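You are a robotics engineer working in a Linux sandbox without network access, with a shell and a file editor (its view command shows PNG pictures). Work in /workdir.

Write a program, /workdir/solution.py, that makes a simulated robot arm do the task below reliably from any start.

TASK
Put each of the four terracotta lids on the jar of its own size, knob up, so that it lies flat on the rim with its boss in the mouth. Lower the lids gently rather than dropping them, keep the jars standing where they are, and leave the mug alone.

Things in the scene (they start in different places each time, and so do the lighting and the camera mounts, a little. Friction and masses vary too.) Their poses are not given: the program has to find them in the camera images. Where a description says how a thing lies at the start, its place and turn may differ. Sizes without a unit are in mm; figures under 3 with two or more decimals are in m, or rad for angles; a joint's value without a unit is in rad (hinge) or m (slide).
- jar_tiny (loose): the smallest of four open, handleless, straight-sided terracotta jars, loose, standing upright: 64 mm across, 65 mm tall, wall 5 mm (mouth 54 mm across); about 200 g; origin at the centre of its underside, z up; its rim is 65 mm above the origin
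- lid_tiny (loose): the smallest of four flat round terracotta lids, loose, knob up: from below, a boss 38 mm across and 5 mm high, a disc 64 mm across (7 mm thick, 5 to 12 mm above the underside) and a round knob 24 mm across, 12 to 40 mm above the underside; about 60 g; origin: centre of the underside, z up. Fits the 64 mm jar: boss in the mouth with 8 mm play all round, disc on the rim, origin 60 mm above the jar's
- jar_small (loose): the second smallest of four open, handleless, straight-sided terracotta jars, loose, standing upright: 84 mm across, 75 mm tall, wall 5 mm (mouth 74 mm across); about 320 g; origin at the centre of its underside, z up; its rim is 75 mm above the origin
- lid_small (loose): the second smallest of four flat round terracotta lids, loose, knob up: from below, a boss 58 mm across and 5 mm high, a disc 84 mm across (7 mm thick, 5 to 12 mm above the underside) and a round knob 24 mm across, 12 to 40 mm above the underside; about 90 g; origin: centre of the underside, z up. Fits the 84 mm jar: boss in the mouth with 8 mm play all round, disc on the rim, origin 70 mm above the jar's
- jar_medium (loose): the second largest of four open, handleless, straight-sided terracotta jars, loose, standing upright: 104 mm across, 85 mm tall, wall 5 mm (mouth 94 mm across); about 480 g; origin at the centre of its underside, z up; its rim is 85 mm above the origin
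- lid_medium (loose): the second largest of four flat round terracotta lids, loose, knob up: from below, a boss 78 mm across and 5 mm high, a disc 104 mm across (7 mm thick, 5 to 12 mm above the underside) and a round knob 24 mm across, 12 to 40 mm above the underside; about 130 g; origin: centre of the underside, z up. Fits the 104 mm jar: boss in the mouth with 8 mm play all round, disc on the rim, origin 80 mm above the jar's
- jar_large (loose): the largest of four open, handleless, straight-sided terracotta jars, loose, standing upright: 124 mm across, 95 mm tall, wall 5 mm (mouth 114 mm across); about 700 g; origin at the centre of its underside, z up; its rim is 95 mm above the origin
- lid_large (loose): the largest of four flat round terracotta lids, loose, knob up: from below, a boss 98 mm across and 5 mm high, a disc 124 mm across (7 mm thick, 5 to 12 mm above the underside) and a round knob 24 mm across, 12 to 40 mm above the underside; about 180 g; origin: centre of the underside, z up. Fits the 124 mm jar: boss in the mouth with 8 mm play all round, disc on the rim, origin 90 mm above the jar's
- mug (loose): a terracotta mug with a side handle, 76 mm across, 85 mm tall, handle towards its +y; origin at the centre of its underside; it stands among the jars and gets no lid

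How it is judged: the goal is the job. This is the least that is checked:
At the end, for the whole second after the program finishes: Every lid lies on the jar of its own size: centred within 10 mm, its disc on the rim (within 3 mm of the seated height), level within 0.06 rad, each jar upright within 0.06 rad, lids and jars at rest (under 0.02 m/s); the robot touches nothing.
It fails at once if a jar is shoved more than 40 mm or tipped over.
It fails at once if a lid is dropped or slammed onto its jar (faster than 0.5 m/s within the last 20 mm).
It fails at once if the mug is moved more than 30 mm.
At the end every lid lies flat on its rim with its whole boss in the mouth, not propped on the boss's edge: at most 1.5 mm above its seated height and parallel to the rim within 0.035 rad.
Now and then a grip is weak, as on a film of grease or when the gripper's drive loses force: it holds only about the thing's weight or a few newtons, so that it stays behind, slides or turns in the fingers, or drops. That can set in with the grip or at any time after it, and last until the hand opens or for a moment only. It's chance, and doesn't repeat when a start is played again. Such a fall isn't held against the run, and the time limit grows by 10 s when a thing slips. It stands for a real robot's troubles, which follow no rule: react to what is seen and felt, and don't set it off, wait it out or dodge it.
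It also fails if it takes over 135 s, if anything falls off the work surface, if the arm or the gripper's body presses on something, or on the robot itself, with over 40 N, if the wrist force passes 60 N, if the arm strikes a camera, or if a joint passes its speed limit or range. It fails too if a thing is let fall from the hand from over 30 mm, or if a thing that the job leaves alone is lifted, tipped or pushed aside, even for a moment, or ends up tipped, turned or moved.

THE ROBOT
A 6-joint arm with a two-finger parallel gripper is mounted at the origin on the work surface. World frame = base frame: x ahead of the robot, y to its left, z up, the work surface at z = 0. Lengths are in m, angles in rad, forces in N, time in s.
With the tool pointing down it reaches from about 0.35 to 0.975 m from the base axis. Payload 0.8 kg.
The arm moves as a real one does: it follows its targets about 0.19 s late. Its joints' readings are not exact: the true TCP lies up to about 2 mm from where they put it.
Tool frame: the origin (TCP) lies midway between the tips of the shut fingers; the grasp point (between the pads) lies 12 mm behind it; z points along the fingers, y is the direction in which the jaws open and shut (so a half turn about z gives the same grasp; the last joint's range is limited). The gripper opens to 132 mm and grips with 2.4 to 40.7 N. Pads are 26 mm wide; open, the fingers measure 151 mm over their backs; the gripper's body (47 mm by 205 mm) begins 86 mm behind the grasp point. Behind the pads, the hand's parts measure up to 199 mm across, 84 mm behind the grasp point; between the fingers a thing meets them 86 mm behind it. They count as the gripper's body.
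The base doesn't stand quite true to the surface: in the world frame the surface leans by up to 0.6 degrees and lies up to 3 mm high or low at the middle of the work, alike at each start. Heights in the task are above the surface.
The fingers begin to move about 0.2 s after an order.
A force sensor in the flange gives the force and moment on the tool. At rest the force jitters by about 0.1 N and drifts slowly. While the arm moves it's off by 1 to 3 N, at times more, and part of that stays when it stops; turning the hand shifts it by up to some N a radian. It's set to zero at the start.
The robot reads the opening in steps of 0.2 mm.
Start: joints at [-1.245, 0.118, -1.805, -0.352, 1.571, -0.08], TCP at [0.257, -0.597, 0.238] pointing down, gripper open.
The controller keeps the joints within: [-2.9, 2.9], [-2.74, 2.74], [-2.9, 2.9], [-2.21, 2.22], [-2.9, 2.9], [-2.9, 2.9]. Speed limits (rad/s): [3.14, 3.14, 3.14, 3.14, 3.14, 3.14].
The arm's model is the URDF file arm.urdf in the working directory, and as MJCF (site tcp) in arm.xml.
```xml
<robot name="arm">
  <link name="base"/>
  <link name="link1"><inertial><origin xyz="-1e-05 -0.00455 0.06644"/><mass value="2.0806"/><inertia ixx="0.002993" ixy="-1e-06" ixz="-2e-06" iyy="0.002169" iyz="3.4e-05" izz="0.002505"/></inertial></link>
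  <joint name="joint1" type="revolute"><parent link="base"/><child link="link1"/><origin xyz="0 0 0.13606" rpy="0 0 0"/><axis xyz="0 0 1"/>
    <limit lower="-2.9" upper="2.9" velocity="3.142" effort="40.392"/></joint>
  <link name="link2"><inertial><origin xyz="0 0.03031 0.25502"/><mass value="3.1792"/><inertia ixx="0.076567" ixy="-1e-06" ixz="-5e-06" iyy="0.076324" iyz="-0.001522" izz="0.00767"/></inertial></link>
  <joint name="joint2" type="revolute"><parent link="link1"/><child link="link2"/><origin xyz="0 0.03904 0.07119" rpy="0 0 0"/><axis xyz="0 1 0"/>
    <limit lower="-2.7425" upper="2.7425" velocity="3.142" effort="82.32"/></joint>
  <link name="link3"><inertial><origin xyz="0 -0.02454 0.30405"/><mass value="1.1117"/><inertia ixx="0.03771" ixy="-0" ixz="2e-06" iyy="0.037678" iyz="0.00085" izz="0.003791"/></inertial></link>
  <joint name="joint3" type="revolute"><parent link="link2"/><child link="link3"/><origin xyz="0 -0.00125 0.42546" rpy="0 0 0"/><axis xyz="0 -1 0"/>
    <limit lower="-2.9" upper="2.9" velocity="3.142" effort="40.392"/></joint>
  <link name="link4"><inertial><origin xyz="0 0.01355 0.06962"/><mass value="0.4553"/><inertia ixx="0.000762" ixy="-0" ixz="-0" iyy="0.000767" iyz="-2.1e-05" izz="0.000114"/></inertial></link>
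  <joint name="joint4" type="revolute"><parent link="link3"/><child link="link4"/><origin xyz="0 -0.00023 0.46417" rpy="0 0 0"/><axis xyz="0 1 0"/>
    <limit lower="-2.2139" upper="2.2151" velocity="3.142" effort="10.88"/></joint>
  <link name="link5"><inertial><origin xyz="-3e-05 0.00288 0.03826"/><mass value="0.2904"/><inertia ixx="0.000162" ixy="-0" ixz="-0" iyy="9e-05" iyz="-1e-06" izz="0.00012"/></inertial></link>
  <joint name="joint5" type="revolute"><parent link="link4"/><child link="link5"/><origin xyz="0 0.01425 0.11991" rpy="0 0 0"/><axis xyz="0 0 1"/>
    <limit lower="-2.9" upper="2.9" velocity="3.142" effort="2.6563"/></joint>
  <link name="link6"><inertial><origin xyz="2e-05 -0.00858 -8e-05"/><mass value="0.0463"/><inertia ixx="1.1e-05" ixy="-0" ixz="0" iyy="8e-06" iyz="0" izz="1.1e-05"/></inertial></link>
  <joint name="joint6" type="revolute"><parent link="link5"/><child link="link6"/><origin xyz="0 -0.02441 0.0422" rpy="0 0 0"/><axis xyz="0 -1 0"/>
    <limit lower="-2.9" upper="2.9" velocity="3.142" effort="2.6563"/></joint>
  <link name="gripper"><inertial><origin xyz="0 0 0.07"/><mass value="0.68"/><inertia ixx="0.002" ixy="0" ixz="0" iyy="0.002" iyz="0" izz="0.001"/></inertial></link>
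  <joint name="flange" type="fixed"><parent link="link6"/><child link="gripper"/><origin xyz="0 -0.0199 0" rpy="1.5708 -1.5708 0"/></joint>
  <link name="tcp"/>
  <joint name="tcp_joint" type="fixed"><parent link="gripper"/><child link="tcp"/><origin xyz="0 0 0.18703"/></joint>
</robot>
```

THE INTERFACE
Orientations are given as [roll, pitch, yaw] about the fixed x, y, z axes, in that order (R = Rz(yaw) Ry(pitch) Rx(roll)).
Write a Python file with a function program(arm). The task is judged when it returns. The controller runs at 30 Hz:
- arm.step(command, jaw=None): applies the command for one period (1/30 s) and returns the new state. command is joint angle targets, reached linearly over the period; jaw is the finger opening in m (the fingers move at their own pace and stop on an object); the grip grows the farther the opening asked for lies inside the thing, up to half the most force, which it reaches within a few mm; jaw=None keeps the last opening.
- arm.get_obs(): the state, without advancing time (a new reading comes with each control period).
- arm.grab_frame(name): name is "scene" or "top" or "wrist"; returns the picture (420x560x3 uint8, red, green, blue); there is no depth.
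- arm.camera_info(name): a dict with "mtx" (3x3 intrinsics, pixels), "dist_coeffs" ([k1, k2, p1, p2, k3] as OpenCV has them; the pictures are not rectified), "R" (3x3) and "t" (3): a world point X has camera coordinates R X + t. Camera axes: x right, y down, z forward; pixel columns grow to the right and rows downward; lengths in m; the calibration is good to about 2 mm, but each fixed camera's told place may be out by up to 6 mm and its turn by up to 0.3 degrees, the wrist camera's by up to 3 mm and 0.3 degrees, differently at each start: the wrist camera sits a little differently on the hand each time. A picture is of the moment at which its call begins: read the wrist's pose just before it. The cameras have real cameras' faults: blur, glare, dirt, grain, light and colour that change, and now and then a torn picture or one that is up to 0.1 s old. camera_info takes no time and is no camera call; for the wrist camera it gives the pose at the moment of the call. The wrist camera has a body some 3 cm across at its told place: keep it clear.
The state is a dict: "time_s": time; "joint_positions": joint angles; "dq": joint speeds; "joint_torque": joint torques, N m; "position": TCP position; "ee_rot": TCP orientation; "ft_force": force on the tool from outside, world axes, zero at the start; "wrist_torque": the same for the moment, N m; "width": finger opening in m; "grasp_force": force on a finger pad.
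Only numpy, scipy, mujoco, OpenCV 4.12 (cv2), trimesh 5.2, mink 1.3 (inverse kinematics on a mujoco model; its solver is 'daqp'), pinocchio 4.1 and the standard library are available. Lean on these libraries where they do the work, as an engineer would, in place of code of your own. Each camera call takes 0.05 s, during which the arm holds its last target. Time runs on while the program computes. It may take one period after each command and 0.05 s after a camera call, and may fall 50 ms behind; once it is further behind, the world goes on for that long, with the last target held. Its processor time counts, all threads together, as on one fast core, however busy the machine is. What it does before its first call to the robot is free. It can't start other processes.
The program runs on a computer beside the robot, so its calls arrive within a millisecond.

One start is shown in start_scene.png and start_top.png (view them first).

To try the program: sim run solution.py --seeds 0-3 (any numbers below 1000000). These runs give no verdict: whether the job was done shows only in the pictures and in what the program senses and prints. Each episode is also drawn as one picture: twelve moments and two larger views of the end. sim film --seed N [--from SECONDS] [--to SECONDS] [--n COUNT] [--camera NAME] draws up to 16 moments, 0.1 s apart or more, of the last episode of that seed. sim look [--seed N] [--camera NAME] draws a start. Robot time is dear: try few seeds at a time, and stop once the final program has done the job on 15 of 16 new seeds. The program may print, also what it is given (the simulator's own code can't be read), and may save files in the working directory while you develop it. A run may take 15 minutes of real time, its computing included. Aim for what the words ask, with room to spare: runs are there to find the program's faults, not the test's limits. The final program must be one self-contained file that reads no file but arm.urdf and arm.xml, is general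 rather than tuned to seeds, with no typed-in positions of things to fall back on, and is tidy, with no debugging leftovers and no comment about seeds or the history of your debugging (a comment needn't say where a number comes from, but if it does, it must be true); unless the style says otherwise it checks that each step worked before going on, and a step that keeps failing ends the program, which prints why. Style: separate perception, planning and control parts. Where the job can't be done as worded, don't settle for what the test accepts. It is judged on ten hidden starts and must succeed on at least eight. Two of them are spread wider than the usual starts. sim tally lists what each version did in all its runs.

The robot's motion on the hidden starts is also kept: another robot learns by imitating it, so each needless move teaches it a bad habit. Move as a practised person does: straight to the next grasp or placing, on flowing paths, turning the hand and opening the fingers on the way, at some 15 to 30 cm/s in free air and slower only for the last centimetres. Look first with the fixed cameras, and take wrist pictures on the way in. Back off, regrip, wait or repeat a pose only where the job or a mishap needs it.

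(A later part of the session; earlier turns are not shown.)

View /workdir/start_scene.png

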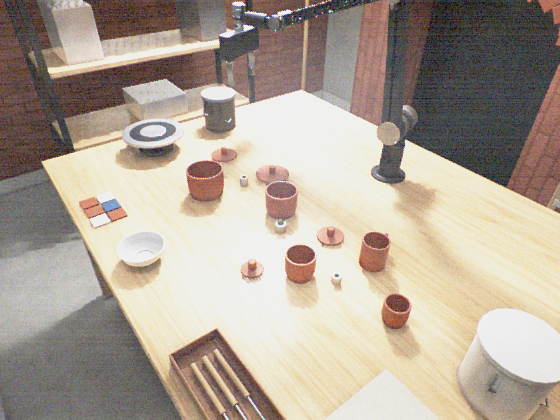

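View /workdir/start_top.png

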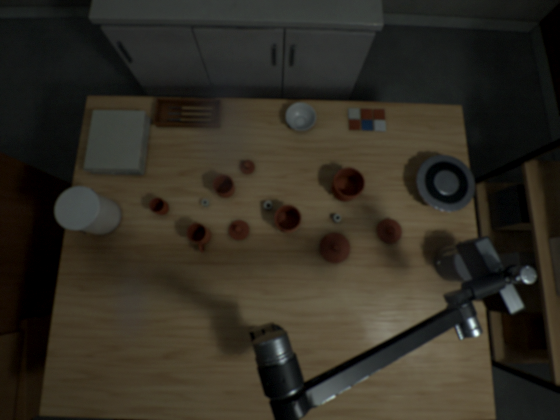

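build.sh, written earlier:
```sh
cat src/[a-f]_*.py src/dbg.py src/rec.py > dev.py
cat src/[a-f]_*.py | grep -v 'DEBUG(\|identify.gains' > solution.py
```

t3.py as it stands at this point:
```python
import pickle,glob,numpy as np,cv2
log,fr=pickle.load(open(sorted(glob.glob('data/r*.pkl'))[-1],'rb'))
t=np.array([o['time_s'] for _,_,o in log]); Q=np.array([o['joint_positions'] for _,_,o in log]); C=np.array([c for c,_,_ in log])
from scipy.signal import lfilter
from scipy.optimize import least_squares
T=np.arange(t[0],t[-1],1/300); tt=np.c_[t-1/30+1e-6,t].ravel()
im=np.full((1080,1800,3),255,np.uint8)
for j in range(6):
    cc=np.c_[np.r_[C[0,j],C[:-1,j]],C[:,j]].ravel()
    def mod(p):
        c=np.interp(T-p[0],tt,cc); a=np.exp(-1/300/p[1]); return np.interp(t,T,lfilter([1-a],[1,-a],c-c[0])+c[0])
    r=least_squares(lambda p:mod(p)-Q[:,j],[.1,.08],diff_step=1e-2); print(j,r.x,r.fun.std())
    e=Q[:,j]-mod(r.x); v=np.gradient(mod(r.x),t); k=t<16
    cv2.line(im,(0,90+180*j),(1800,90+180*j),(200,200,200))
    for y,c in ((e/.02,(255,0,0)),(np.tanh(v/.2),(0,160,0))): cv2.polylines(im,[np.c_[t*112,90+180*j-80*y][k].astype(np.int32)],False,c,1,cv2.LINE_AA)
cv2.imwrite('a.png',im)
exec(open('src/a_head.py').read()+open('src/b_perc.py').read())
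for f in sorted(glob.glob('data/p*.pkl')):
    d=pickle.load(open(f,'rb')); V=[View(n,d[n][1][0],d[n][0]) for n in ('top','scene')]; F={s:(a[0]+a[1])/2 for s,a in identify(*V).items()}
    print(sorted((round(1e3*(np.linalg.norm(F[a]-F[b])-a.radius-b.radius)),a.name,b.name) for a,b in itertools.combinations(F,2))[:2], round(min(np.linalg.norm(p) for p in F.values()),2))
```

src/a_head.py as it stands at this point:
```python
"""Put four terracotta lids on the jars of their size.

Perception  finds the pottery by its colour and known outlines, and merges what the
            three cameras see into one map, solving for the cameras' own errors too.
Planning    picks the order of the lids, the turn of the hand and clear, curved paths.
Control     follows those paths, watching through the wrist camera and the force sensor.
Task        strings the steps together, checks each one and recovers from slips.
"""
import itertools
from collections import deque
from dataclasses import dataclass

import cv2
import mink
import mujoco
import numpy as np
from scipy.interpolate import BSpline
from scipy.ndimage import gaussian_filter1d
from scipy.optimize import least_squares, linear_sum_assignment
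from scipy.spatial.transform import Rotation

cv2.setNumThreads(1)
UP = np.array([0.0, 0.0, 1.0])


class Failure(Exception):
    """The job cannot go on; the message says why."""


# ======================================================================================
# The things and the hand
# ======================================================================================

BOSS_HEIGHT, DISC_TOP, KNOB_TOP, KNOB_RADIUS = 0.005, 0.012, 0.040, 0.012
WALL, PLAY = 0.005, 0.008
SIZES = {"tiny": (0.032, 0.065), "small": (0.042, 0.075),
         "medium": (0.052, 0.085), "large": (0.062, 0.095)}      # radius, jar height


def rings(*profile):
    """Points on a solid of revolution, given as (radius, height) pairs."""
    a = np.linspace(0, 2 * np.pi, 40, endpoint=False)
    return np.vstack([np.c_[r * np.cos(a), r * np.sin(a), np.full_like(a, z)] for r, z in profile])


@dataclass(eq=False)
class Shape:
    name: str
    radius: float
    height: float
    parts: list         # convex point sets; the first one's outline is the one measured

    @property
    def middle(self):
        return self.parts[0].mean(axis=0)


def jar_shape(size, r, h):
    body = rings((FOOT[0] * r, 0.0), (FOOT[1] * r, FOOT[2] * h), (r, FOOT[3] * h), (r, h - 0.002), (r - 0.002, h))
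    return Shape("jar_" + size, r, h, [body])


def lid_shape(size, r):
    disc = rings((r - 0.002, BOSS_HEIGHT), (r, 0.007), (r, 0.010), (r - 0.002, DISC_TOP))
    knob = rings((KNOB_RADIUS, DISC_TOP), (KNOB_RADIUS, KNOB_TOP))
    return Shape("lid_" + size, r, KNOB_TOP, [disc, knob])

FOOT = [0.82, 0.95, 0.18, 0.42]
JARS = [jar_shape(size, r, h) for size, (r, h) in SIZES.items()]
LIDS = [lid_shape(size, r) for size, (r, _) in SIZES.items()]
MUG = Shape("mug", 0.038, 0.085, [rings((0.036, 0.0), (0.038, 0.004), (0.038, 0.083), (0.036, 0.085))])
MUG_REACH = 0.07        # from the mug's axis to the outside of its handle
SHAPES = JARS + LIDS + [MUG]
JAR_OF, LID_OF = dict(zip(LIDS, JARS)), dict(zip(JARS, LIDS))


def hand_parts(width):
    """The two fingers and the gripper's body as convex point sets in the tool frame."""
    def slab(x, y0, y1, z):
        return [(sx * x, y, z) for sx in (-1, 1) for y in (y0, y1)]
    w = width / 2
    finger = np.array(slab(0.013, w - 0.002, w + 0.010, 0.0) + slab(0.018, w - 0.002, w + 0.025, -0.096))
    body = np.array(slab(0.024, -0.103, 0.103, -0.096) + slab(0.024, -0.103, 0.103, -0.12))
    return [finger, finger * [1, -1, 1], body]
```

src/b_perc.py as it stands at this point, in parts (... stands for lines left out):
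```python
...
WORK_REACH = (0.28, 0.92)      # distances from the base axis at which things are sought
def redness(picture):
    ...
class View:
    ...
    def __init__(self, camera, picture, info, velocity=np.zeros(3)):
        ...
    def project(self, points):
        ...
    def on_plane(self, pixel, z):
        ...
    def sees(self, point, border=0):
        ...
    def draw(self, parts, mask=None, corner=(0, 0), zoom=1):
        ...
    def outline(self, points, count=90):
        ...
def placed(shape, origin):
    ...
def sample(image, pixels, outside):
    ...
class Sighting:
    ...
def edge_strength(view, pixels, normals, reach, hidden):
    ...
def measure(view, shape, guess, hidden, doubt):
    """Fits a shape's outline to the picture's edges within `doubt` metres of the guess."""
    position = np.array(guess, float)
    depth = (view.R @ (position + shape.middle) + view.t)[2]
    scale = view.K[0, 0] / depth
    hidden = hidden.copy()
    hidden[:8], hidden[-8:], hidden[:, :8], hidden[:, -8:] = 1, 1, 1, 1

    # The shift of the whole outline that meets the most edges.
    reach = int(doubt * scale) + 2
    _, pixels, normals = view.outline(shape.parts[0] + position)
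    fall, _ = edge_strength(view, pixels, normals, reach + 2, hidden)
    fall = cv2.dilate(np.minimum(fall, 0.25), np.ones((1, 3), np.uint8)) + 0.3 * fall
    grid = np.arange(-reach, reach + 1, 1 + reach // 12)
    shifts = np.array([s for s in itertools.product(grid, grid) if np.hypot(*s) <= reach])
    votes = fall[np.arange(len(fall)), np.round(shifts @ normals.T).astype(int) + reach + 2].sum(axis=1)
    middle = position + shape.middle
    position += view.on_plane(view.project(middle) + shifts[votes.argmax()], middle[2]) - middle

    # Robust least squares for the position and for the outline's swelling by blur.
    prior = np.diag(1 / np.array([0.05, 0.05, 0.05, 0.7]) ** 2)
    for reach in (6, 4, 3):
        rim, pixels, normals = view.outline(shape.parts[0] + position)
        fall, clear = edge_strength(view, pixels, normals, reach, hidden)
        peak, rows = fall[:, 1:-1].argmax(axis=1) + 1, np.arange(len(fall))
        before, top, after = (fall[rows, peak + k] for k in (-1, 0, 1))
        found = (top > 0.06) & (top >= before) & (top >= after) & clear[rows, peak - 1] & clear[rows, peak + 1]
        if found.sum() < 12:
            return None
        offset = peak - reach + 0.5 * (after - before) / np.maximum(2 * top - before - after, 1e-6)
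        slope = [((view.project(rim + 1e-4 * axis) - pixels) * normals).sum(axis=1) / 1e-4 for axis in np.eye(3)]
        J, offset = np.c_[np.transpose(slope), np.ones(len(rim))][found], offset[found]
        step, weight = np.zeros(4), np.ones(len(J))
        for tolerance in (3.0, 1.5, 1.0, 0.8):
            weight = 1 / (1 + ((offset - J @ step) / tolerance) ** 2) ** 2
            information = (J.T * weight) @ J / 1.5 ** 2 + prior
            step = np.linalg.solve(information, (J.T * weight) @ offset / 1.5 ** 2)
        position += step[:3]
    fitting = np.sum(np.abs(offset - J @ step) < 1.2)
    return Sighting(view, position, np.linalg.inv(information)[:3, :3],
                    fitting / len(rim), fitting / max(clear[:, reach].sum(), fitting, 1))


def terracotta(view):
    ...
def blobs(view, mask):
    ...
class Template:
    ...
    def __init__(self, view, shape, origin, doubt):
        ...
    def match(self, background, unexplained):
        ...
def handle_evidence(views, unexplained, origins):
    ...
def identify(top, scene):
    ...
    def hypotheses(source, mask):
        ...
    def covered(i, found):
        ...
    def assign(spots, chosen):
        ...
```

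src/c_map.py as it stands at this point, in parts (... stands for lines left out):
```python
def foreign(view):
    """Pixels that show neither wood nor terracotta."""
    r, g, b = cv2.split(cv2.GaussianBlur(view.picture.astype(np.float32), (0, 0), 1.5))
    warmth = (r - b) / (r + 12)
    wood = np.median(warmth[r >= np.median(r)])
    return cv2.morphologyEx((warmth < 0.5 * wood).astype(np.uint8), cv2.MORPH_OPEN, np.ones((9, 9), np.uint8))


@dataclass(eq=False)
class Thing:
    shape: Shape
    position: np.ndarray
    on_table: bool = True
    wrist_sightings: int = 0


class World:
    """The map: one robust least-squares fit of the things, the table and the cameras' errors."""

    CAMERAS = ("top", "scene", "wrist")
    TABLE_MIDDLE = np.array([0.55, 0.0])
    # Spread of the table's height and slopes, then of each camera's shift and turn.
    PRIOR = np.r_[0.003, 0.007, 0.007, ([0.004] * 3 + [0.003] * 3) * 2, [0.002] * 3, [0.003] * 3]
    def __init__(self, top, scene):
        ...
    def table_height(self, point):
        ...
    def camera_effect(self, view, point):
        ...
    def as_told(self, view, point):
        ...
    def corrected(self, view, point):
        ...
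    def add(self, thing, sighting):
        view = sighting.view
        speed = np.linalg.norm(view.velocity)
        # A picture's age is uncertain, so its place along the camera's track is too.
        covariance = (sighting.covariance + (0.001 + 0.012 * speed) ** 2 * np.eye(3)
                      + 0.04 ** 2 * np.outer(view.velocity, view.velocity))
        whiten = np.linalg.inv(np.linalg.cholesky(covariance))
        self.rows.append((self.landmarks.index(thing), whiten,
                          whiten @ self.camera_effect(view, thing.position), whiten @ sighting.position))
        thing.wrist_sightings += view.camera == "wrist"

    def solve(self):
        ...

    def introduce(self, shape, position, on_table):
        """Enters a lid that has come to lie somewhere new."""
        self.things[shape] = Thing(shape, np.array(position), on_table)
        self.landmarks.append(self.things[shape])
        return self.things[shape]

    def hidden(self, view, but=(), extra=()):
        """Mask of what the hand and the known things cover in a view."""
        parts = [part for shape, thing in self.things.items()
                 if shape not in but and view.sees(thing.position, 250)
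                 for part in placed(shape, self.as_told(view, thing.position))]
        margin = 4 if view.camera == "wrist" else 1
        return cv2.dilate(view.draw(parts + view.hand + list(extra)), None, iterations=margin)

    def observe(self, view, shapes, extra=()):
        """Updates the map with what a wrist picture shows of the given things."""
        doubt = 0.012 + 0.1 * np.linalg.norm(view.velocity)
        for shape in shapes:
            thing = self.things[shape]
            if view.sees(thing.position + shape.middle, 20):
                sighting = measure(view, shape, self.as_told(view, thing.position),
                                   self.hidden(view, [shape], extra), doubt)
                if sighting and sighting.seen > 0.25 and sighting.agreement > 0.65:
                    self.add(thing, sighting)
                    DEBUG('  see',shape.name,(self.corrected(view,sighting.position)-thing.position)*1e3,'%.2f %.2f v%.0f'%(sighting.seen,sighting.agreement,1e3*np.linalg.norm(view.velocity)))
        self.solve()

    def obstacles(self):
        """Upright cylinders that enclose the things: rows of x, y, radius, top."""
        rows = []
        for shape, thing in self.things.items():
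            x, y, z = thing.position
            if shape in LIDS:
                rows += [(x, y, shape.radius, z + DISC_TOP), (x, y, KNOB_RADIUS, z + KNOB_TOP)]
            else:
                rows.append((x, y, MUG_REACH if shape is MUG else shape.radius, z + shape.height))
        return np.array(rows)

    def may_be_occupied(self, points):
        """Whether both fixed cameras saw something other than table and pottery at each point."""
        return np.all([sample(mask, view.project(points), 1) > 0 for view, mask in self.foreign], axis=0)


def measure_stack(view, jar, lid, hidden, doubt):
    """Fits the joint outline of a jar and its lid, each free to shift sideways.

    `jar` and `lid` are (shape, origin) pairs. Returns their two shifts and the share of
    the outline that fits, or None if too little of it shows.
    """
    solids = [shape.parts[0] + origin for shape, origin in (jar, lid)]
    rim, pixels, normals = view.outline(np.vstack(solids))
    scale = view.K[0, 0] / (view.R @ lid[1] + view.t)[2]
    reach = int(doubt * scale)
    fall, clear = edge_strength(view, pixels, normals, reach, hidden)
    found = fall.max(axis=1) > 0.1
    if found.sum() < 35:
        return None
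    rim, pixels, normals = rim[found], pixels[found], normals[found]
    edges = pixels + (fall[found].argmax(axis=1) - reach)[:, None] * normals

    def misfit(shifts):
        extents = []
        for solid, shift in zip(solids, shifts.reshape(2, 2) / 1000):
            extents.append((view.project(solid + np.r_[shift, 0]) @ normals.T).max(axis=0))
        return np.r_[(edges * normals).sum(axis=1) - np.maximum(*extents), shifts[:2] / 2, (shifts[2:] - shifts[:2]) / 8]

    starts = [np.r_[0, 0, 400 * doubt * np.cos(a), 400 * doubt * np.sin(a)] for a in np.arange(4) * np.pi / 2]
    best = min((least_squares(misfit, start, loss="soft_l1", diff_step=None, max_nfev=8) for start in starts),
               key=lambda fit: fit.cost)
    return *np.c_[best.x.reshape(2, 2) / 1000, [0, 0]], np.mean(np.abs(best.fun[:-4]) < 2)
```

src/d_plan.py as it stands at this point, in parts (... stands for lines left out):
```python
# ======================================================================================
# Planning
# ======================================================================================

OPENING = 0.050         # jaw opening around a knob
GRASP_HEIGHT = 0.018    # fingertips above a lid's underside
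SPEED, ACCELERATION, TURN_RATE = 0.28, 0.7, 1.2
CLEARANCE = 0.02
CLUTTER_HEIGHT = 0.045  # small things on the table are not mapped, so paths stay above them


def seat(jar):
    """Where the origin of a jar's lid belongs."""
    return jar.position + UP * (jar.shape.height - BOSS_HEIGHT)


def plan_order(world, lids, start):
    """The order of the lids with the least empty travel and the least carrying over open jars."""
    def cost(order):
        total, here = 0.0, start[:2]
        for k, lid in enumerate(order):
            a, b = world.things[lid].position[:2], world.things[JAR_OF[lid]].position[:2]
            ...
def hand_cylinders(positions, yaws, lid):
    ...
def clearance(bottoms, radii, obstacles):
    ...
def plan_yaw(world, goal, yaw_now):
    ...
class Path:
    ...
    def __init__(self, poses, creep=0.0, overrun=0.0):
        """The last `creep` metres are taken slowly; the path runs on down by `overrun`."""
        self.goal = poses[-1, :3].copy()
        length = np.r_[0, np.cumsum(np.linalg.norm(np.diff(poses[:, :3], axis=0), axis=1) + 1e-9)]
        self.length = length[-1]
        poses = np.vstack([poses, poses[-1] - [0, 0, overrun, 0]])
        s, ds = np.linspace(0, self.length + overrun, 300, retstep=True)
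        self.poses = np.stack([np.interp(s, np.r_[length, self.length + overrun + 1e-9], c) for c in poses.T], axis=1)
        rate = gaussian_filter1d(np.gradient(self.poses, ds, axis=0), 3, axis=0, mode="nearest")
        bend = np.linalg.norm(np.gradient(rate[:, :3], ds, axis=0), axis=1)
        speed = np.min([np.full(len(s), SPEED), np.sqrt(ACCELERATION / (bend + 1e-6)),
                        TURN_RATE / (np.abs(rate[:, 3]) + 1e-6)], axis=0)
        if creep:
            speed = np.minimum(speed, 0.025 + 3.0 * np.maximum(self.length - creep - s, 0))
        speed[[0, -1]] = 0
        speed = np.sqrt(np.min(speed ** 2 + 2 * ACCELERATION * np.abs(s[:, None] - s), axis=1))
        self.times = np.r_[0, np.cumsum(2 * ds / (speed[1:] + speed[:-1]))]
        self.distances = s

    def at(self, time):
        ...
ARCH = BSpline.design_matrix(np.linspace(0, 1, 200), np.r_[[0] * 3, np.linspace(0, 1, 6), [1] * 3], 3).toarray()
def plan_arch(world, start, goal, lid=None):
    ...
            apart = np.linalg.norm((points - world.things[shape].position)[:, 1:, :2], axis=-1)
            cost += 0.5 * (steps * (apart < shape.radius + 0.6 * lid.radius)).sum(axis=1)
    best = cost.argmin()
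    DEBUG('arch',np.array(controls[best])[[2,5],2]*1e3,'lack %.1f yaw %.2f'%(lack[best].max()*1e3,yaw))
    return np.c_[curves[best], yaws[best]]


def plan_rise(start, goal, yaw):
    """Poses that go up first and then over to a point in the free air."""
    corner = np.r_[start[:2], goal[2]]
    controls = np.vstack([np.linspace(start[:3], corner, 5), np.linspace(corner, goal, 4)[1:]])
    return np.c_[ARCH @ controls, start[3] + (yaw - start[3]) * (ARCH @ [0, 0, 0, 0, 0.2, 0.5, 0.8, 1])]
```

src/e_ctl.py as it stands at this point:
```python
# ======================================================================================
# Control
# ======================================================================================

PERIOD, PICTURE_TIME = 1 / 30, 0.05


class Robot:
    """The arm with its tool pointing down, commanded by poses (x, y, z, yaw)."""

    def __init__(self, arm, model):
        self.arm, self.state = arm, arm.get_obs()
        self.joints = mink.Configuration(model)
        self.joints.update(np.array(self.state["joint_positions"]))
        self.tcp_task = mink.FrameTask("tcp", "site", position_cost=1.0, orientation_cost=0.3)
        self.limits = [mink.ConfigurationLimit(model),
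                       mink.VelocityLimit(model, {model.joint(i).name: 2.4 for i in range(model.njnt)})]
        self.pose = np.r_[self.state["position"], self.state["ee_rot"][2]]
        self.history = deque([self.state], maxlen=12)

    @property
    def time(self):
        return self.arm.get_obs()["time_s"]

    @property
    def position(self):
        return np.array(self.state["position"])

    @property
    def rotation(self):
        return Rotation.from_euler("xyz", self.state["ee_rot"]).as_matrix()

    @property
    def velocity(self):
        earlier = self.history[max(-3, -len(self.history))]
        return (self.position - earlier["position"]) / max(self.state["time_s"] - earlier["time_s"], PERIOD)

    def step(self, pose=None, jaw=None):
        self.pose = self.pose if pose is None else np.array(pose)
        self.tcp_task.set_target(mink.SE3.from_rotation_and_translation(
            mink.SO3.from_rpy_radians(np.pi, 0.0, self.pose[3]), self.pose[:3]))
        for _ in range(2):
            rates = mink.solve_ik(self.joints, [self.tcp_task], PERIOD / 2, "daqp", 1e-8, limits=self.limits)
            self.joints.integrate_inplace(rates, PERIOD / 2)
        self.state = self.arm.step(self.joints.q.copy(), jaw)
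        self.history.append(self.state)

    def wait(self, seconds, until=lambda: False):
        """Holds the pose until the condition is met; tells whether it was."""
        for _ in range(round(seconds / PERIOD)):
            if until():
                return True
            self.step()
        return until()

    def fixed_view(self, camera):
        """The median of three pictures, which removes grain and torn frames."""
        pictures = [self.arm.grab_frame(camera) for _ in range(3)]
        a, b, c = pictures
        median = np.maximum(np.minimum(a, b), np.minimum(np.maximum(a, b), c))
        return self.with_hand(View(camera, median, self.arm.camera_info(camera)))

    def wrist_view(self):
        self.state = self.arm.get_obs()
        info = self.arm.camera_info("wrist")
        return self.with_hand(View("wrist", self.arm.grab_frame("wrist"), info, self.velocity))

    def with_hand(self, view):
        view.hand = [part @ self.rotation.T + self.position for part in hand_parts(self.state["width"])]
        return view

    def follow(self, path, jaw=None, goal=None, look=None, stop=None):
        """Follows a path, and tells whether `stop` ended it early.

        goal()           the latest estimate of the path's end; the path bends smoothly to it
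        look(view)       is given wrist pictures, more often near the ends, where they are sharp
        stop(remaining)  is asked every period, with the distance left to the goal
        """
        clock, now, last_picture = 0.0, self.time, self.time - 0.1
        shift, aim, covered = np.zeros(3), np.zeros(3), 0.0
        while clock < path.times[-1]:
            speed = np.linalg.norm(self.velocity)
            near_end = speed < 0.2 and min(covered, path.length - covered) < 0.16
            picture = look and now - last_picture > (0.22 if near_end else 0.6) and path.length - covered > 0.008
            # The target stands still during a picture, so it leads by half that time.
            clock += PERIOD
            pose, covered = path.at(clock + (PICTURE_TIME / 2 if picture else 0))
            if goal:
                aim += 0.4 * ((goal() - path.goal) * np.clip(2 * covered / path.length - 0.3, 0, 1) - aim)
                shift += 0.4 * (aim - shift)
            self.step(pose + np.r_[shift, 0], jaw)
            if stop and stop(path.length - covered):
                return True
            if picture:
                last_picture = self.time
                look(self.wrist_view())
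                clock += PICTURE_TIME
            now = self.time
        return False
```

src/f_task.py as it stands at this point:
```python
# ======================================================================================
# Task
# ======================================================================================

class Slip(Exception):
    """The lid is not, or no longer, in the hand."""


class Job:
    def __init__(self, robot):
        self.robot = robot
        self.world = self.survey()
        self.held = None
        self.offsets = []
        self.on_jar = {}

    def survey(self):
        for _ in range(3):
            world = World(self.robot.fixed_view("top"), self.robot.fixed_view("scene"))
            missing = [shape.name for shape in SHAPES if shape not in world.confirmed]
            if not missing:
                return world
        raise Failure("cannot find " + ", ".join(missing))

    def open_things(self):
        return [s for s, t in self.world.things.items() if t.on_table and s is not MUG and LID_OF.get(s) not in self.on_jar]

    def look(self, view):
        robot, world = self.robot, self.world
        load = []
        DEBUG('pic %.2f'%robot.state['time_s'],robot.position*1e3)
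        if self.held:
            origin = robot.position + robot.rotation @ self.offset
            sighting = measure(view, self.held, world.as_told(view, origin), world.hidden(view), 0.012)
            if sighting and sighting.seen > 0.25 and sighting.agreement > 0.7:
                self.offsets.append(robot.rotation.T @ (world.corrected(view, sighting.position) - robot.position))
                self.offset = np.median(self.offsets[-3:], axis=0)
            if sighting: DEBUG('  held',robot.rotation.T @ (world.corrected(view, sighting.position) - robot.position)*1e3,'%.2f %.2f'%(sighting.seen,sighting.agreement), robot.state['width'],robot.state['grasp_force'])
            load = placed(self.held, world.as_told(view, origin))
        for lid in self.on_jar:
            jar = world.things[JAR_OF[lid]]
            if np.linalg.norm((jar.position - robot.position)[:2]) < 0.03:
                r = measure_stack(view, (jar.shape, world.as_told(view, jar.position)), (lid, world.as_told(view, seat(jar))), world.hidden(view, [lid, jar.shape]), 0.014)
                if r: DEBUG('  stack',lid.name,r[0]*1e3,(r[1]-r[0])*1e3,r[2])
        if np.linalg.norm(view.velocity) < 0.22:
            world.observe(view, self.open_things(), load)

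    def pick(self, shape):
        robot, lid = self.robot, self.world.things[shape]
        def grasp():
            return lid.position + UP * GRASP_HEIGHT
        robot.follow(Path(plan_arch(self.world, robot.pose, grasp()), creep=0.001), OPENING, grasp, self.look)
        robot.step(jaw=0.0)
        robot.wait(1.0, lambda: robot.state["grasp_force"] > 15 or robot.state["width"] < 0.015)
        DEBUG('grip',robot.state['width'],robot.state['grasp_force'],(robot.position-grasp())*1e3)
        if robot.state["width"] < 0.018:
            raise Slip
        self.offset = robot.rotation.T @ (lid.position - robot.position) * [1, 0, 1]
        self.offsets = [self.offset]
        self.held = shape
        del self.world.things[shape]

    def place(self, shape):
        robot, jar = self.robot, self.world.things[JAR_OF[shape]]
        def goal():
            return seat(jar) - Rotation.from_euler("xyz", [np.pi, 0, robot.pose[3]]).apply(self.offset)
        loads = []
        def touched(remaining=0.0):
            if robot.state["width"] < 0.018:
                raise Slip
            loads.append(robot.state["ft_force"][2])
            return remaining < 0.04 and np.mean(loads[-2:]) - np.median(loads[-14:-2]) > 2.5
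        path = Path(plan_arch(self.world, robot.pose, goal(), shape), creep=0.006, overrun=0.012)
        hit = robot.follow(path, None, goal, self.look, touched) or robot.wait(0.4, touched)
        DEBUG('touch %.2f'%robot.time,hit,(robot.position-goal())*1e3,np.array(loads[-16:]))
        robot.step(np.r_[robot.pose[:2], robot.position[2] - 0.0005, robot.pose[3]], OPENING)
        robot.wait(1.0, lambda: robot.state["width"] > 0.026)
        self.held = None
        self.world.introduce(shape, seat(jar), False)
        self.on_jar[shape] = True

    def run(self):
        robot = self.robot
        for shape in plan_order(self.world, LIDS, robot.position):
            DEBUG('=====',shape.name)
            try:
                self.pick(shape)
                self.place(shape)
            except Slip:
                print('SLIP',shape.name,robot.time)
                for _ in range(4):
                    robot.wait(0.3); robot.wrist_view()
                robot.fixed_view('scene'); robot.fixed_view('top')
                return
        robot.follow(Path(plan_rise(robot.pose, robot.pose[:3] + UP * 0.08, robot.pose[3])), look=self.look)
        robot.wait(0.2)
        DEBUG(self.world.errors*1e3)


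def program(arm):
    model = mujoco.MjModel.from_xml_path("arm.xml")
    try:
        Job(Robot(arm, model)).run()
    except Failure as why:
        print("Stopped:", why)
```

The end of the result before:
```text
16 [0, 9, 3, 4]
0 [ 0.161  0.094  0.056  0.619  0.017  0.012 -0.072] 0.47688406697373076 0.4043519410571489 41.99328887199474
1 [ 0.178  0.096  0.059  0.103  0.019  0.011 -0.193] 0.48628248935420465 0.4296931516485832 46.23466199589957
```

```bash
cd /workdir; python3 - <<'E'
def sub(f,*pairs):
    s=open(f).read()
    for a,b in pairs:
        assert a in s,(f,a); s=s.replace(a,b)
    open(f,'w').write(s)
sub('src/a_head.py',
 ("body = rings((FOOT[0] * r, 0.0), (FOOT[1] * r, FOOT[2] * h), (r, FOOT[3] * h), (r, h - 0.002), (r - 0.002, h))",
  "\"\"\"The jars narrow a little towards the foot, and their rims are rounded.\"\"\"\n    body = rings((r - 0.0078, 0.0), (r - 0.0044, 0.1 * h), (r - 0.0025, 0.2 * h), (r - 0.001, 0.38 * h),\n                 (r - 0.0003, 0.6 * h), (r - 0.0003, h - 0.002), (r - 0.002, h))"),
 ("FOOT = [0.82, 0.95, 0.18, 0.42]\n","\n"))
sub('src/b_perc.py',
 ("""    fall = cv2.dilate(np.minimum(fall, 0.25), np.ones((1, 3), np.uint8)) + 0.3 * fall
    grid = np.arange(-reach, reach + 1, 1 + reach // 12)
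    shifts = np.array([s for s in itertools.product(grid, grid) if np.hypot(*s) <= reach])
""","""    pitch = 1 + reach // 16
    fall = cv2.dilate(np.minimum(fall, 0.25), np.ones((1, 3 + 2 * (pitch // 2)), np.uint8)) + 0.3 * fall
    shifts = np.mgrid[-reach:reach + 1:pitch, -reach:reach + 1:pitch].reshape(2, -1).T
    shifts = shifts[np.hypot(*shifts.T) <= reach]
"""))
sub('src/c_map.py',
 ("def hidden(self, view, but=(), extra=()):","def hidden(self, view, but=()):"),
 ("parts + view.hand + list(extra)","parts + view.hand"),
 ("def observe(self, view, shapes, extra=()):\n        \"\"\"Updates the map with what a wrist picture shows of the given things.\"\"\"","def observe(self, view, shapes, load=()):\n        \"\"\"Updates the map with what a wrist picture shows of the given things past the hand's load.\"\"\""),
 ("self.hidden(view, [shape], extra), doubt)\n                if sighting and sighting.seen > 0.25 and sighting.agreement > 0.65:","view.draw(load, self.hidden(view, [shape])), doubt)\n                if sighting and sighting.seen > 0.2 and sighting.agreement > 0.7:"),
 ("    wrist_sightings: int = 0\n",""),("        thing.wrist_sightings += view.camera == \"wrist\"\n",""),
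 ("    def obstacles(self):",'''    def leftovers(self, view):
        """Centre pixels of the terracotta patches that the map does not account for."""
        return blobs(view, (terracotta(view) > 0.5) & (self.hidden(view) == 0))

    def sight_lid(self, view, lid, pixel):
        """The origin of a level lid near a pixel, on the table or on a vessel, if one fits there."""
        spot, fits = view.on_plane(pixel, 0.05), []
        supports = [None] + [t for s, t in self.things.items() if s not in LIDS
                             and np.linalg.norm((t.position - spot)[:2]) < s.radius + lid.radius + 0.03]
        for vessel in supports:
            height = self.table_height(spot) + (vessel.shape.height if vessel else 0)
            guess = view.on_plane(pixel, height + lid.middle[2]) - lid.middle
            sighting = measure(view, lid, guess, self.hidden(view), lid.radius)
            if sighting and sighting.seen > 0.3 and sighting.agreement > 0.75:
                origin = self.corrected(view, sighting.position)
                DEBUG('  fit',vessel and vessel.shape.name,origin*1e3,height*1e3,sighting.seen,sighting.agreement)
                if abs(origin[2] - height) < 0.008 + np.sqrt(sighting.covariance[2, 2]):
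                    height = origin[2] if vessel else height
                    told = view.on_plane(view.project(sighting.position), self.as_told(view, np.r_[origin[:2], height])[2])
                    fits.append((sighting.seen, self.corrected(view, told), vessel is None))
        return max(fits, key=lambda fit: fit[0])[1:] if fits else None

    def sight_stack(self, view, lid):
        """The origins of a lid that lies on its jar and of that jar, if the picture shows such a pair."""
        jar = self.things[JAR_OF[lid]]
        hidden = self.hidden(view, [lid, jar.shape])
        if shows_mouth(view, jar.shape, self.as_told(view, jar.position), hidden):
            return None
        shifts = measure_stack(view, (jar.shape, self.as_told(view, jar.position)),
                               (lid, self.as_told(view, seat(jar))), hidden)
        return shifts and (seat(jar) + shifts[1], jar.position + shifts[0])

    def obstacles(self):'''),
 ("def measure_stack(view, jar, lid, hidden, doubt):",'''def shows_mouth(view, jar, origin, hidden):
    """Whether the inner edge of a jar's rim shows nearly all the way round, as it does without a lid."""
    brightness = np.log(cv2.GaussianBlur(view.picture[..., 0].astype(np.float32), (0, 0), 1.0) + 10)
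    _, pixels, normals = view.outline(rings((jar.radius - WALL, jar.height)) + origin)
    shifts = np.mgrid[-6:7, -6:7].reshape(2, -1).T[:, None]
    rim, wall = (sample(brightness, pixels + shifts + step * normals, 0) for step in (2, -3))
    clear = sample(hidden, pixels[None], 1)[0] == 0
    score = np.mean((rim - wall)[:, clear] > 0.06, axis=1).max()
    DEBUG('  mouth',score)
    return clear.any() and score > 0.6


def measure_stack(view, jar, lid, hidden):'''),
 ("Returns their two shifts and the share of\n    the outline that fits, or None if too little of it shows.","Returns their two shifts, or None if too\n    little of the outline fits."),
 ("    reach = int(doubt * scale)\n    fall, clear =","    reach = int(0.6 * lid[0].radius * scale)\n    fall, _ ="),
 ("""    starts = [np.r_[0, 0, 400 * doubt * np.cos(a), 400 * doubt * np.sin(a)] for a in np.arange(4) * np.pi / 2]
    best = min((least_squares(misfit, start, loss="soft_l1", diff_step=None, max_nfev=8) for start in starts),
               key=lambda fit: fit.cost)
    return *np.c_[best.x.reshape(2, 2) / 1000, [0, 0]], np.mean(np.abs(best.fun[:-4]) < 2)
""","""    starts = [(0, 0, 8, 0), (0, 0, -8, 0), (0, 0, 0, 8), (0, 0, 0, -8)]
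    best = min((least_squares(misfit, start, loss="soft_l1", max_nfev=12) for start in starts),
               key=lambda fit: fit.cost)
    DEBUG('  stack',best.x,np.mean(np.abs(best.fun[:-4]) < 2.5),found.sum())
    if np.mean(np.abs(best.fun[:-4]) < 2.5) < 0.65:
        return None
    return list(np.c_[best.x.reshape(2, 2) / 1000, [0, 0]])
"""),
 ("class World:",'''def seat(jar):
    """Where the origin of a jar's lid belongs."""
    return jar.position + UP * (jar.shape.height - BOSS_HEIGHT)


class World:'''))
sub('src/d_plan.py',('''def seat(jar):
    """Where the origin of a jar's lid belongs."""
    return jar.position + UP * (jar.shape.height - BOSS_HEIGHT)


''',''),
 ("        if creep:\n            speed = np.minimum(speed, 0.025 + 3.0 *","        speed = np.minimum(speed, 0.05 + 6.0 * s)\n        if creep:\n            speed = np.minimum(speed, 0.02 + 3.2 *"))
sub('src/e_ctl.py',
 ("        self.history = deque([self.state], maxlen=12)\n","        self.history = deque([self.state], maxlen=3)\n"),
 ("self.history[max(-3, -len(self.history))]","self.history[0]"),
 ("    def fixed_view(",'''    def brake(self):
        """Runs out to a stop without going any lower."""
        stride = self.velocity * PERIOD
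        stride[2] = max(stride[2], 0)
        for share in np.linspace(0.85, 0, 7):
            self.step(self.pose + np.r_[share * stride, 0])

    def fixed_view('''),
 ("is given wrist pictures, more often near the ends, where they are sharp","is given wrist pictures from the slow stretches near the ends"),
 ("""        clock, now, last_picture = 0.0, self.time, self.time - 0.1
""","""        clock, last_picture = 0.0, -np.inf
"""),
 ("""            speed = np.linalg.norm(self.velocity)
            near_end = speed < 0.2 and min(covered, path.length - covered) < 0.16
            picture = look and now - last_picture > (0.22 if near_end else 0.6) and path.length - covered > 0.008
""","""            remaining = path.length - covered
            sharp = np.linalg.norm(self.velocity) < 0.2 and (covered < 0.02 or remaining < 0.12)
            picture = look and sharp and remaining > 0.004 and clock - last_picture > 0.25
"""),
 ("last_picture = self.time","last_picture = clock"),("            now = self.time\n",""),
 ('''    @property
    def time(self):
        return self.arm.get_obs()["time_s"]

''',''))
E
cat > src/f_task.py <<'E'
# ======================================================================================
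# Task
# ======================================================================================

ATTEMPTS = 6            # per lid
FIRM_GRIP = 12.0        # pad force, N
EMPTY_WIDTH = 0.018     # the jaws close further than this only when no knob is between them
TOUCH, BUMP = 2.2, 8.0  # rise of the upward force that means contact, N


class Mishap(Exception):
    """A step went wrong, and the lid's whereabouts have to be looked up again."""


class ContactSensor:
    """Tells a rise in the upward force from the sensor's slowly wandering offset."""

    def __init__(self, robot):
        self.robot, self.readings = robot, deque(maxlen=16)

    def rise(self):
        self.readings.append(self.robot.state["ft_force"][2])
        readings = list(self.readings)
        return np.mean(readings[-2:]) - np.median(readings[:-2]) if len(readings) > 5 else 0.0


class Job:
    def __init__(self, robot):
        self.robot = robot
        self.world = self.survey()
        self.seated = set()
        self.held = None
        self.offsets = []       # the held lid's origin in the tool frame, as measured so far

    def run(self):
        attempts = Counter()
        while waiting := [lid for lid in LIDS if lid not in self.seated]:
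            lid = plan_order(self.world, waiting, self.robot.position)[0]
            while lid not in self.seated:
                attempts[lid] += 1
                DEBUG('=====',lid.name)
                try:
                    self.pick(lid)
                    self.place(lid)
                except Mishap as mishap:
                    print(f"{lid.name}: {mishap}")
                    DEBUG('MISHAP %.2f'%self.robot.state['time_s'],mishap)
                    if attempts[lid] >= ATTEMPTS:
                        raise Failure(f"{lid.name} failed {attempts[lid]} times; the last time, {mishap}")
                    self.find(lid)
        self.move_to(self.robot.pose[:3] + UP * 0.06)
        if DEBUG('end') is None and FINAL: FINAL(self)

    # ---- looking ----

    def survey(self):
        for _ in range(3):
            world = World(self.robot.fixed_view("top"), self.robot.fixed_view("scene"))
            missing = [shape.name for shape in SHAPES if shape not in world.confirmed]
            if not missing:
                return world
        raise Failure("cannot find " + ", ".join(missing))

    @property
    def offset(self):
        return np.median(self.offsets[-3:], axis=0)

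    def look(self, view):
        """Refines the held lid's place in the hand, and the map, with a wrist picture."""
        robot, world, load = self.robot, self.world, []
        DEBUG('pic %.2f'%robot.state['time_s'],robot.position*1e3)
        if self.held:
            origin = world.as_told(view, robot.position + robot.rotation @ self.offset)
            sighting = measure(view, self.held, origin, world.hidden(view), 0.012)
            if sighting and sighting.seen > 0.25 and sighting.agreement > 0.7:
                origin = sighting.position
                self.offsets.append(robot.rotation.T @ (world.corrected(view, origin) - robot.position))
                DEBUG('  held',self.offsets[-1]*1e3,'%.2f %.2f'%(sighting.seen,sighting.agreement))
            load = placed(self.held, origin)
        world.observe(view, [shape for shape, thing in world.things.items()
                             if thing.on_table and shape is not MUG and LID_OF.get(shape) not in self.seated], load)

    def sight(self, lid):
        """One wrist picture's answer to where a lid lies: (origin, whether on the table) or None."""
        world, view = self.world, self.robot.wrist_view()
        jar = world.things[JAR_OF[lid]]
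        for pixel in world.leftovers(view):
            if found := world.sight_lid(view, lid, pixel):
                return found
        if np.linalg.norm((jar.position - self.robot.position)[:2]) < 0.08:
            if stack := world.sight_stack(view, lid):
                if np.linalg.norm((stack[0] - stack[1])[:2]) < PLAY - 0.002:
                    return seat(jar), False
                return stack[0] + UP * BOSS_HEIGHT / 2, False
        return None

    def places_to_look(self, lid):
        """Where a lost lid may be: under the hand, where the fixed cameras see something new, on its jar."""
        robot, world = self.robot, self.world
        here = robot.position
        yield None
        spots = [view.on_plane(pixel, 0.01) for view in map(robot.fixed_view, ("scene", "top"))
                 for pixel in world.leftovers(view)]
        spots = sorted(spots, key=lambda spot: np.linalg.norm(spot - here))[:3]
        DEBUG('  spots',np.array(spots)*1e3)
        yield from [s for s in spots if np.linalg.norm((s - here)[:2]) < 0.3] + [here, world.things[JAR_OF[lid]].position]

    def find(self, lid):
        """Enters in the map where a lid has come to rest, and whether that is its seat."""
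        robot, world = self.robot, self.world
        world.things.pop(lid, None)
        self.held = None
        for spot in self.places_to_look(lid):
            if spot is not None:
                self.move_to(np.r_[spot[:2], LOOK_HEIGHT])
            earlier = None
            for _ in range(4):
                found = self.sight(lid)
                DEBUG('  sight %.2f'%robot.state['time_s'],found and found[0]*1e3)
                if found and earlier and np.linalg.norm(found[0] - earlier[0]) < 0.003:
                    world.introduce(lid, *found)
                    if np.allclose(found[0], seat(world.things[JAR_OF[lid]])):
                        self.seated.add(lid)
                    return
                earlier = found
                robot.wait(0.1)
        raise Failure(f"{lid.name} is lost, or does not lie knob up where it can be taken")

    # ---- moving ----

    def move_to(self, point):
        """Takes the open hand up and over to a point in the free air."""
        self.robot.follow(Path(plan_rise(self.robot.pose, point)), OPENING)
        self.robot.wait(0.5, lambda: np.linalg.norm(self.robot.velocity) < 0.02)

    def release(self):
        self.robot.step(jaw=OPENING)
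        if not self.robot.wait(1.5, lambda: self.robot.state["width"] > 2 * KNOB_RADIUS + 0.005):
            raise Failure("the gripper does not open")
        self.held = None

    def grip(self):
        robot = self.robot
        robot.step(jaw=0.0)
        robot.wait(0.9, lambda: robot.state["grasp_force"] > FIRM_GRIP or robot.state["width"] < EMPTY_WIDTH)
        DEBUG('grip %.2f'%robot.state['time_s'],robot.state['width'],robot.state['grasp_force'])
        return robot.state["grasp_force"] > FIRM_GRIP and abs(robot.state["width"] - 2 * KNOB_RADIUS) < 0.005

    def back_off(self, why):
        self.release()
        self.move_to(self.robot.pose[:3] + UP * 0.07)
        raise Mishap(why)

    def pick(self, shape):
        robot, lid, contact = self.robot, self.world.things[shape], ContactSensor(self.robot)

        def grasp():
            return lid.position + UP * GRASP_HEIGHT

        path = Path(plan_arch(self.world, robot.pose, grasp()), creep=0.001)
        if robot.follow(path, OPENING, grasp, self.look, lambda _: contact.rise() > BUMP):
            self.back_off("the hand met something on the way to the knob")
        if not self.grip():
            self.back_off("the grip missed the knob or was weak")
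        self.held = shape
        self.offsets = [robot.rotation.T @ (lid.position - robot.position) * [1, 0, 1]]
        del self.world.things[shape]

    def carry(self, shape):
        """Brings the held lid down on its jar; returns how far above its seat it met resistance."""
        robot, jar, contact = self.robot, self.world.things[JAR_OF[shape]], ContactSensor(self.robot)
        start, regrips = robot.pose, 0

        def goal():
            return seat(jar) - Rotation.from_euler("xyz", [np.pi, 0, robot.pose[3]]).apply(self.offset)

        def lost():
            return robot.state["width"] < EMPTY_WIDTH

        def weak_at_lift_off():
            return robot.state["grasp_force"] < FIRM_GRIP and np.linalg.norm(robot.position - start[:3]) < 0.01

        def stop(remaining=0.0):
            return contact.rise() > (TOUCH if remaining < 0.035 else BUMP) or lost() or weak_at_lift_off()

        while True:
            path = Path(plan_arch(self.world, start, goal(), shape), creep=0.005, overrun=0.012)
            if not robot.follow(path, None, goal, self.look, stop):
                robot.wait(0.3, stop)
            if lost() or not weak_at_lift_off():
                break
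            print(f"{shape.name}: the grip went weak; taking a new one")
            DEBUG('weak %.2f'%robot.state['time_s'])
            robot.follow(Path(np.array([robot.pose, start])))
            self.release()
            self.held, regrips = shape, regrips + 1
            if regrips >= ATTEMPTS or not self.grip():
                self.back_off("the grip stays weak")
        if lost():
            robot.brake()
            self.release()
            if robot.pose[2] < goal()[2] + 0.04:
                self.move_to(robot.pose[:3] + UP * 0.05)
            raise Mishap("it slipped out of the fingers")
        DEBUG('touch %.2f'%robot.state['time_s'],(robot.position-goal())*1e3,(robot.history[0]['position']-goal())*1e3,np.array(contact.readings))
        return robot.position - goal()

    def place(self, shape):
        robot, jar = self.robot, self.world.things[JAR_OF[shape]]
        error = self.carry(shape)
        if np.linalg.norm(error[:2]) > 0.02 or error[2] > 0.035:
            raise Failure(f"{shape.name} met something on the way to its jar")
        firm = robot.state["grasp_force"] > FIRM_GRIP
        robot.pose = np.r_[robot.pose[:2], robot.position[2] - 0.0005, robot.pose[3]]
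        if not (firm and -0.006 < error[2] < 0.0025 and np.linalg.norm(error[:2]) < 0.005):
            self.back_off("it did not come down as expected; checking how it lies")
        self.release()
        self.world.introduce(shape, seat(jar), on_table=False)
        self.seated.add(shape)


def program(arm):
    model = mujoco.MjModel.from_xml_path("arm.xml")
    try:
        Job(Robot(arm, model)).run()
        print("All four lids are on their jars.")
    except Failure as why:
        print("Stopped:", why)
E
python3 - <<'E'
def sub(f,*pairs):
    s=open(f).read()
    for a,b in pairs:
        assert a in s,(f,a); s=s.replace(a,b)
    open(f,'w').write(s)
sub('/workdir/src/a_head.py',("import deque","import Counter, deque"))
sub('/workdir/src/d_plan.py',("def plan_rise(start, goal, yaw):","def plan_rise(start, goal):"),
("    corner = np.r_[start[:2], goal[2]]\n","    corner = np.r_[start[:2], max(start[2], goal[2])]\n"),
("start[3] + (yaw - start[3]) * (ARCH @ [0, 0, 0, 0, 0.2, 0.5, 0.8, 1])]","np.full(len(ARCH), start[3])]"),
("CLEARANCE = 0.02\n","LOOK_HEIGHT = 0.19      # of the fingertips, when searching with the wrist camera\nCLEARANCE = 0.02\n"))
E
cat >> src/dbg.py <<'E'
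def FINAL(job):
    """dev only: independent look at every capped jar"""
    for lid in LIDS:
        jar=job.world.things[JAR_OF[lid]]
        job.move_to(np.r_[job.robot.pose[:2],0.17]); job.move_to(np.r_[jar.position[:2],0.17]); job.robot.wait(.3)
        s=job.world.sight_stack(job.robot.wrist_view(),lid)
        print('final',lid.name,s and (s[0]-s[1])[:2]*1e3,s and (s[1]-jar.position)[:2]*1e3)
E
sh build.sh; sim run dev.py --seeds 7-10; for f in $(ls data/r*.txt | tail -4); do echo $f; grep -h "touch\|stack\|see jar\|===\|MIS\|weak\|mouth\|sight\|fit" $f | cut -c1-110; done
```

```text
seed 7: ran (44.28 s, 0.31 s of it while the program computed)
  peaks (forces smoothed over 0.04 s; joint_speed as a share of its limit): {'wrist_N': 4.13, 'joint_speed': 0.3}
  printed:
    final lid_tiny [1.6 0.3] [0.1 0.1]
    final lid_small [ 1.4 -3.2] [-0.3  1. ]
    final lid_medium [-0.6  3.4] [1.9 0.2]
    final lid_large [ 1.5 -0.7] [ 0.1 -0. ]
    All four lids are on their jars.
    data/r1799221911585.pkl
seed 8: ran (33.32 s, 0.61 s of it while the program computed)
  peaks (forces smoothed over 0.04 s; joint_speed as a share of its limit): {'wrist_N': 5.67, 'joint_speed': 0.24}
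  printed:
    final lid_tiny [ 1.5 -1.1] [ 0.8 -0.8]
    final lid_small [ 2.6 -1. ] [ 0.4 -0.8]
    final lid_medium [ 1.9 -0.7] [0.  0.2]
    final lid_large [5.7 4.2] [-1.7 -1.8]
    All four lids are on their jars.
    data/r1799221911586.pkl
seed 9: ran (38.52 s, 0.33 s of it while the program computed)
  peaks (forces smoothed over 0.04 s; joint_speed as a share of its limit): {'wrist_N': 6.04, 'joint_speed': 0.24}
  printed:
    final lid_tiny None None
    final lid_small [ 2.8 -0.4] [1.1 1.2]
    final lid_medium [3.6 0.3] [-1.7  0.2]
    final lid_large [ 2.7 -5.4] [0.5 1.1]
    All four lids are on their jars.
    data/r1799221911585.pkl
seed 10: ran (36.8 s, 0.32 s of it while the program computed)
  peaks (forces smoothed over 0.04 s; joint_speed as a share of its limit): {'wrist_N': 4.38, 'joint_speed': 0.27}
  printed:
    lid_tiny: it did not come down as expected; checking how it lies
    final lid_tiny [2.2 0.2] [0.8 0.4]
    final lid_small [ 3.4 -1.7] [-0.6  0.7]
    final lid_medium [5.5 2.9] [-1.8 -0.8]
    final lid_large [2.  0.4] [0.1 0. ]
    All four lids are on their jars.
    data/r1799221911586.pkl
seed 7 drawn, picture: /workdir/pics/film_28_7.png
seed 8 drawn, picture: /workdir/pics/film_28_8.png
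seed 9 drawn, picture: /workdir/pics/film_28_9.png
seed 10 drawn, picture: /workdir/pics/film_28_10.png
4 run
data/r1799221699468.txt
===== lid_medium
touch 7.58 True [ 1.2  1.  -2.3] [-1.5 -1.3 -1.2 -1.2 -1.1 -0.6 -1.2 -0.9 -1.1 -1.3 -1.1 -1.2 -1.   0.1  1.1  
===== lid_large
  stack lid_medium [-0.8  1.7  0. ] [3.4 1.3 0. ] 1.0
  see jar_large [-0.3  3.6 -9.7] 0.30 0.77 v125
touch 14.67 True [ 3.6 -2.4  2.1] [-1.8 -1.9 -1.5 -1.8 -1.9 -1.6 -2.1 -1.5 -2.  -1.8 -1.3 -0.9 -1.3 -1.7  1.3 
===== lid_small
  stack lid_large [0.4 1.5 0. ] [ 2.9 -3.7  0. ] 1.0
  stack lid_large [ 0.2 -0.1  0. ] [ 3.4 -2.2  0. ] 1.0
  see jar_small [-0.4  2.2 -6.3] 0.28 0.83 v71
touch 21.58 True [ 2.6  2.7 -1.1] [-0.5 -0.3  0.1  0.3 -0.   0.5  0.1 -0.3  0.1  0.2 -0.1 -0.7  0.1  1.3  3.7 
===== lid_tiny
  stack lid_small [-0.3  1.6  0. ] [4.  0.8 0. ] 0.8780487804878049
  stack lid_small [-0.1  1.9  0. ] [2.7 0.5 0. ] 0.9761904761904762
  see jar_tiny [-1.3  3.5 -4.3] 0.49 1.00 v143
touch 27.22 True [ 2.1 -1.7 -1.1] [-0.5 -0.5 -0.7 -0.1 -0.7 -0.2 -0.4  0.  -0.5 -0.7 -1.  -0.3 -0.3  2.7  1.2 
  stack lid_tiny [-0.4  2.5  0. ] [ 3.5 -3.1  0. ] 1.0
  stack lid_tiny [-2.8  4.4  0. ] [-2.1 -8.9  0. ] 0.9722222222222222
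data/r1799221699953.txt
===== lid_small
touch 6.47 True [ 2.  -1.   1.2] [-0.9 -1.2 -0.7 -0.3  0.1  0.1 -0.5 -0.2  0.   0.2 -0.3 -0.5  3.   1.   3.2  
===== lid_tiny
data/r1799221911585.txt
===== lid_medium
touch 8.31 [1.4 1.6 1.6] [0.7 1.1 1.6] [-1.  -1.7 -0.5 -1.1 -1.  -0.3 -0.8 -1.  -1.1 -1.5 -1.2 -1.2  0.   0.3 
===== lid_large
touch 14.62 [ 0.8 -0.6 -0.8] [ 0.  -0.3 -0.4] [-1.5 -1.2 -0.6 -1.  -0.8 -0.7 -0.9 -1.3 -1.3 -1.4 -1.5 -1.4 -1.
===== lid_tiny
  see jar_tiny [ 0.5  2.9 -8.4] 0.37 0.94 v75
  see jar_tiny [ 1.8 -0.1 -1.9] 0.36 0.89 v37
touch 20.39 [ 1.4  0.7 -0.4] [ 0.1  0.2 -0.3] [-0.6 -0.2 -0.4 -0.2 -0.2 -0.1  0.3 -0.   0.4  0.2  0.1 -0.2 -0.
===== lid_small
touch 27.01 [ 0.6 -1.9 -1.4] [-0.3 -1.5 -1.3] [-1.  -0.9 -1.   0.1 -0.2 -0.8 -0.8 -0.8 -0.7 -0.9 -1.  -0.5  0.
  mouth 0.32222222222222224
  stack [0.1 0.1 1.7 0.4] 1.0 70
  mouth 0.3488372093023256
  stack [-0.3  1.   1.1 -2.2] 1.0 50
  mouth 0.4
  stack [1.9 0.2 1.3 3.5] 1.0 54
  mouth 0.2028985507246377
  stack [ 0.1 -0.   1.6 -0.8] 1.0 68
data/r1799221911586.txt
===== lid_medium
touch 7.75 [1.8 1.  0.3] [0.9 0.7 0.3] [-1.1 -0.7 -0.7 -0.6 -1.3 -1.1 -1.3 -1.1 -0.5 -1.  -1.3 -1.2  2.2 -0.1 
===== lid_large
touch 13.53 [1.3 0.4 0.3] [ 0.3 -0.   0.4] [-2.  -2.  -1.9 -1.8 -1.4 -1.4 -1.3 -2.  -1.7 -2.  -2.  -2.  -2.1 -
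===== lid_small
  see jar_small [ 0.3  1.8 -1. ] 0.44 0.73 v140
  see jar_tiny [ 0.8 -5.6 -9. ] 0.29 0.81 v187
  see jar_small [ -0.9   1.6 -17.3] 0.29 0.74 v87
  see jar_tiny [ 1.  -0.2 -2.3] 0.36 1.00 v87
  see jar_tiny [1.3 1.5 1.2] 0.31 1.00 v33
touch 19.18 [ 1.8 -0.6 -0.1] [ 0.9 -0.2 -0. ] [-1.5 -1.1 -1.  -0.8 -0.9 -1.1 -0.9 -0.8 -0.6 -0.7 -0.6 -0.3 -0.
===== lid_tiny
  see jar_tiny [1.6 0.7 5.3] 0.28 0.89 v55
touch 25.07 [3.4 0.7 5.4] [3.1 1.6 5.6] [-0.5 -0.4 -0.5  0.2 -0.1 -0.3  0.4  0.2 -0.2 -0.3 -0.8 -0.4 -0.1  0.3
MISHAP 26.43 it did not come down as expected; checking how it lies
  mouth 0.5795454545454546
  stack [0.5 0.4 3.3 0.6] 1.0 85
  sight 26.43 [ 594.2 -374.4   57.4]
  mouth 0.6333333333333333
  sight 26.58 None
  mouth 0.6
  stack [0.7 0.5 3.4 0.7] 1.0 86
  sight 26.73 [ 594.2 -374.4   57.4]
  mouth 0.5888888888888889
  stack [0.7 0.7 3.4 0.7] 1.0 88
  sight 26.88 [ 594.2 -374.4   57.4]
  mouth 0.5555555555555556
  stack [0.8 0.4 3.  0.6] 1.0 90
  mouth 0.47126436781609193
  stack [-0.6  0.7  2.7 -0.9] 1.0 83
  mouth 0.2702702702702703
  stack [-1.8 -0.8  3.7  2.2] 1.0 71
  mouth 0.22058823529411764
  stack [0.1 0.  2.1 0.4] 1.0 68
```

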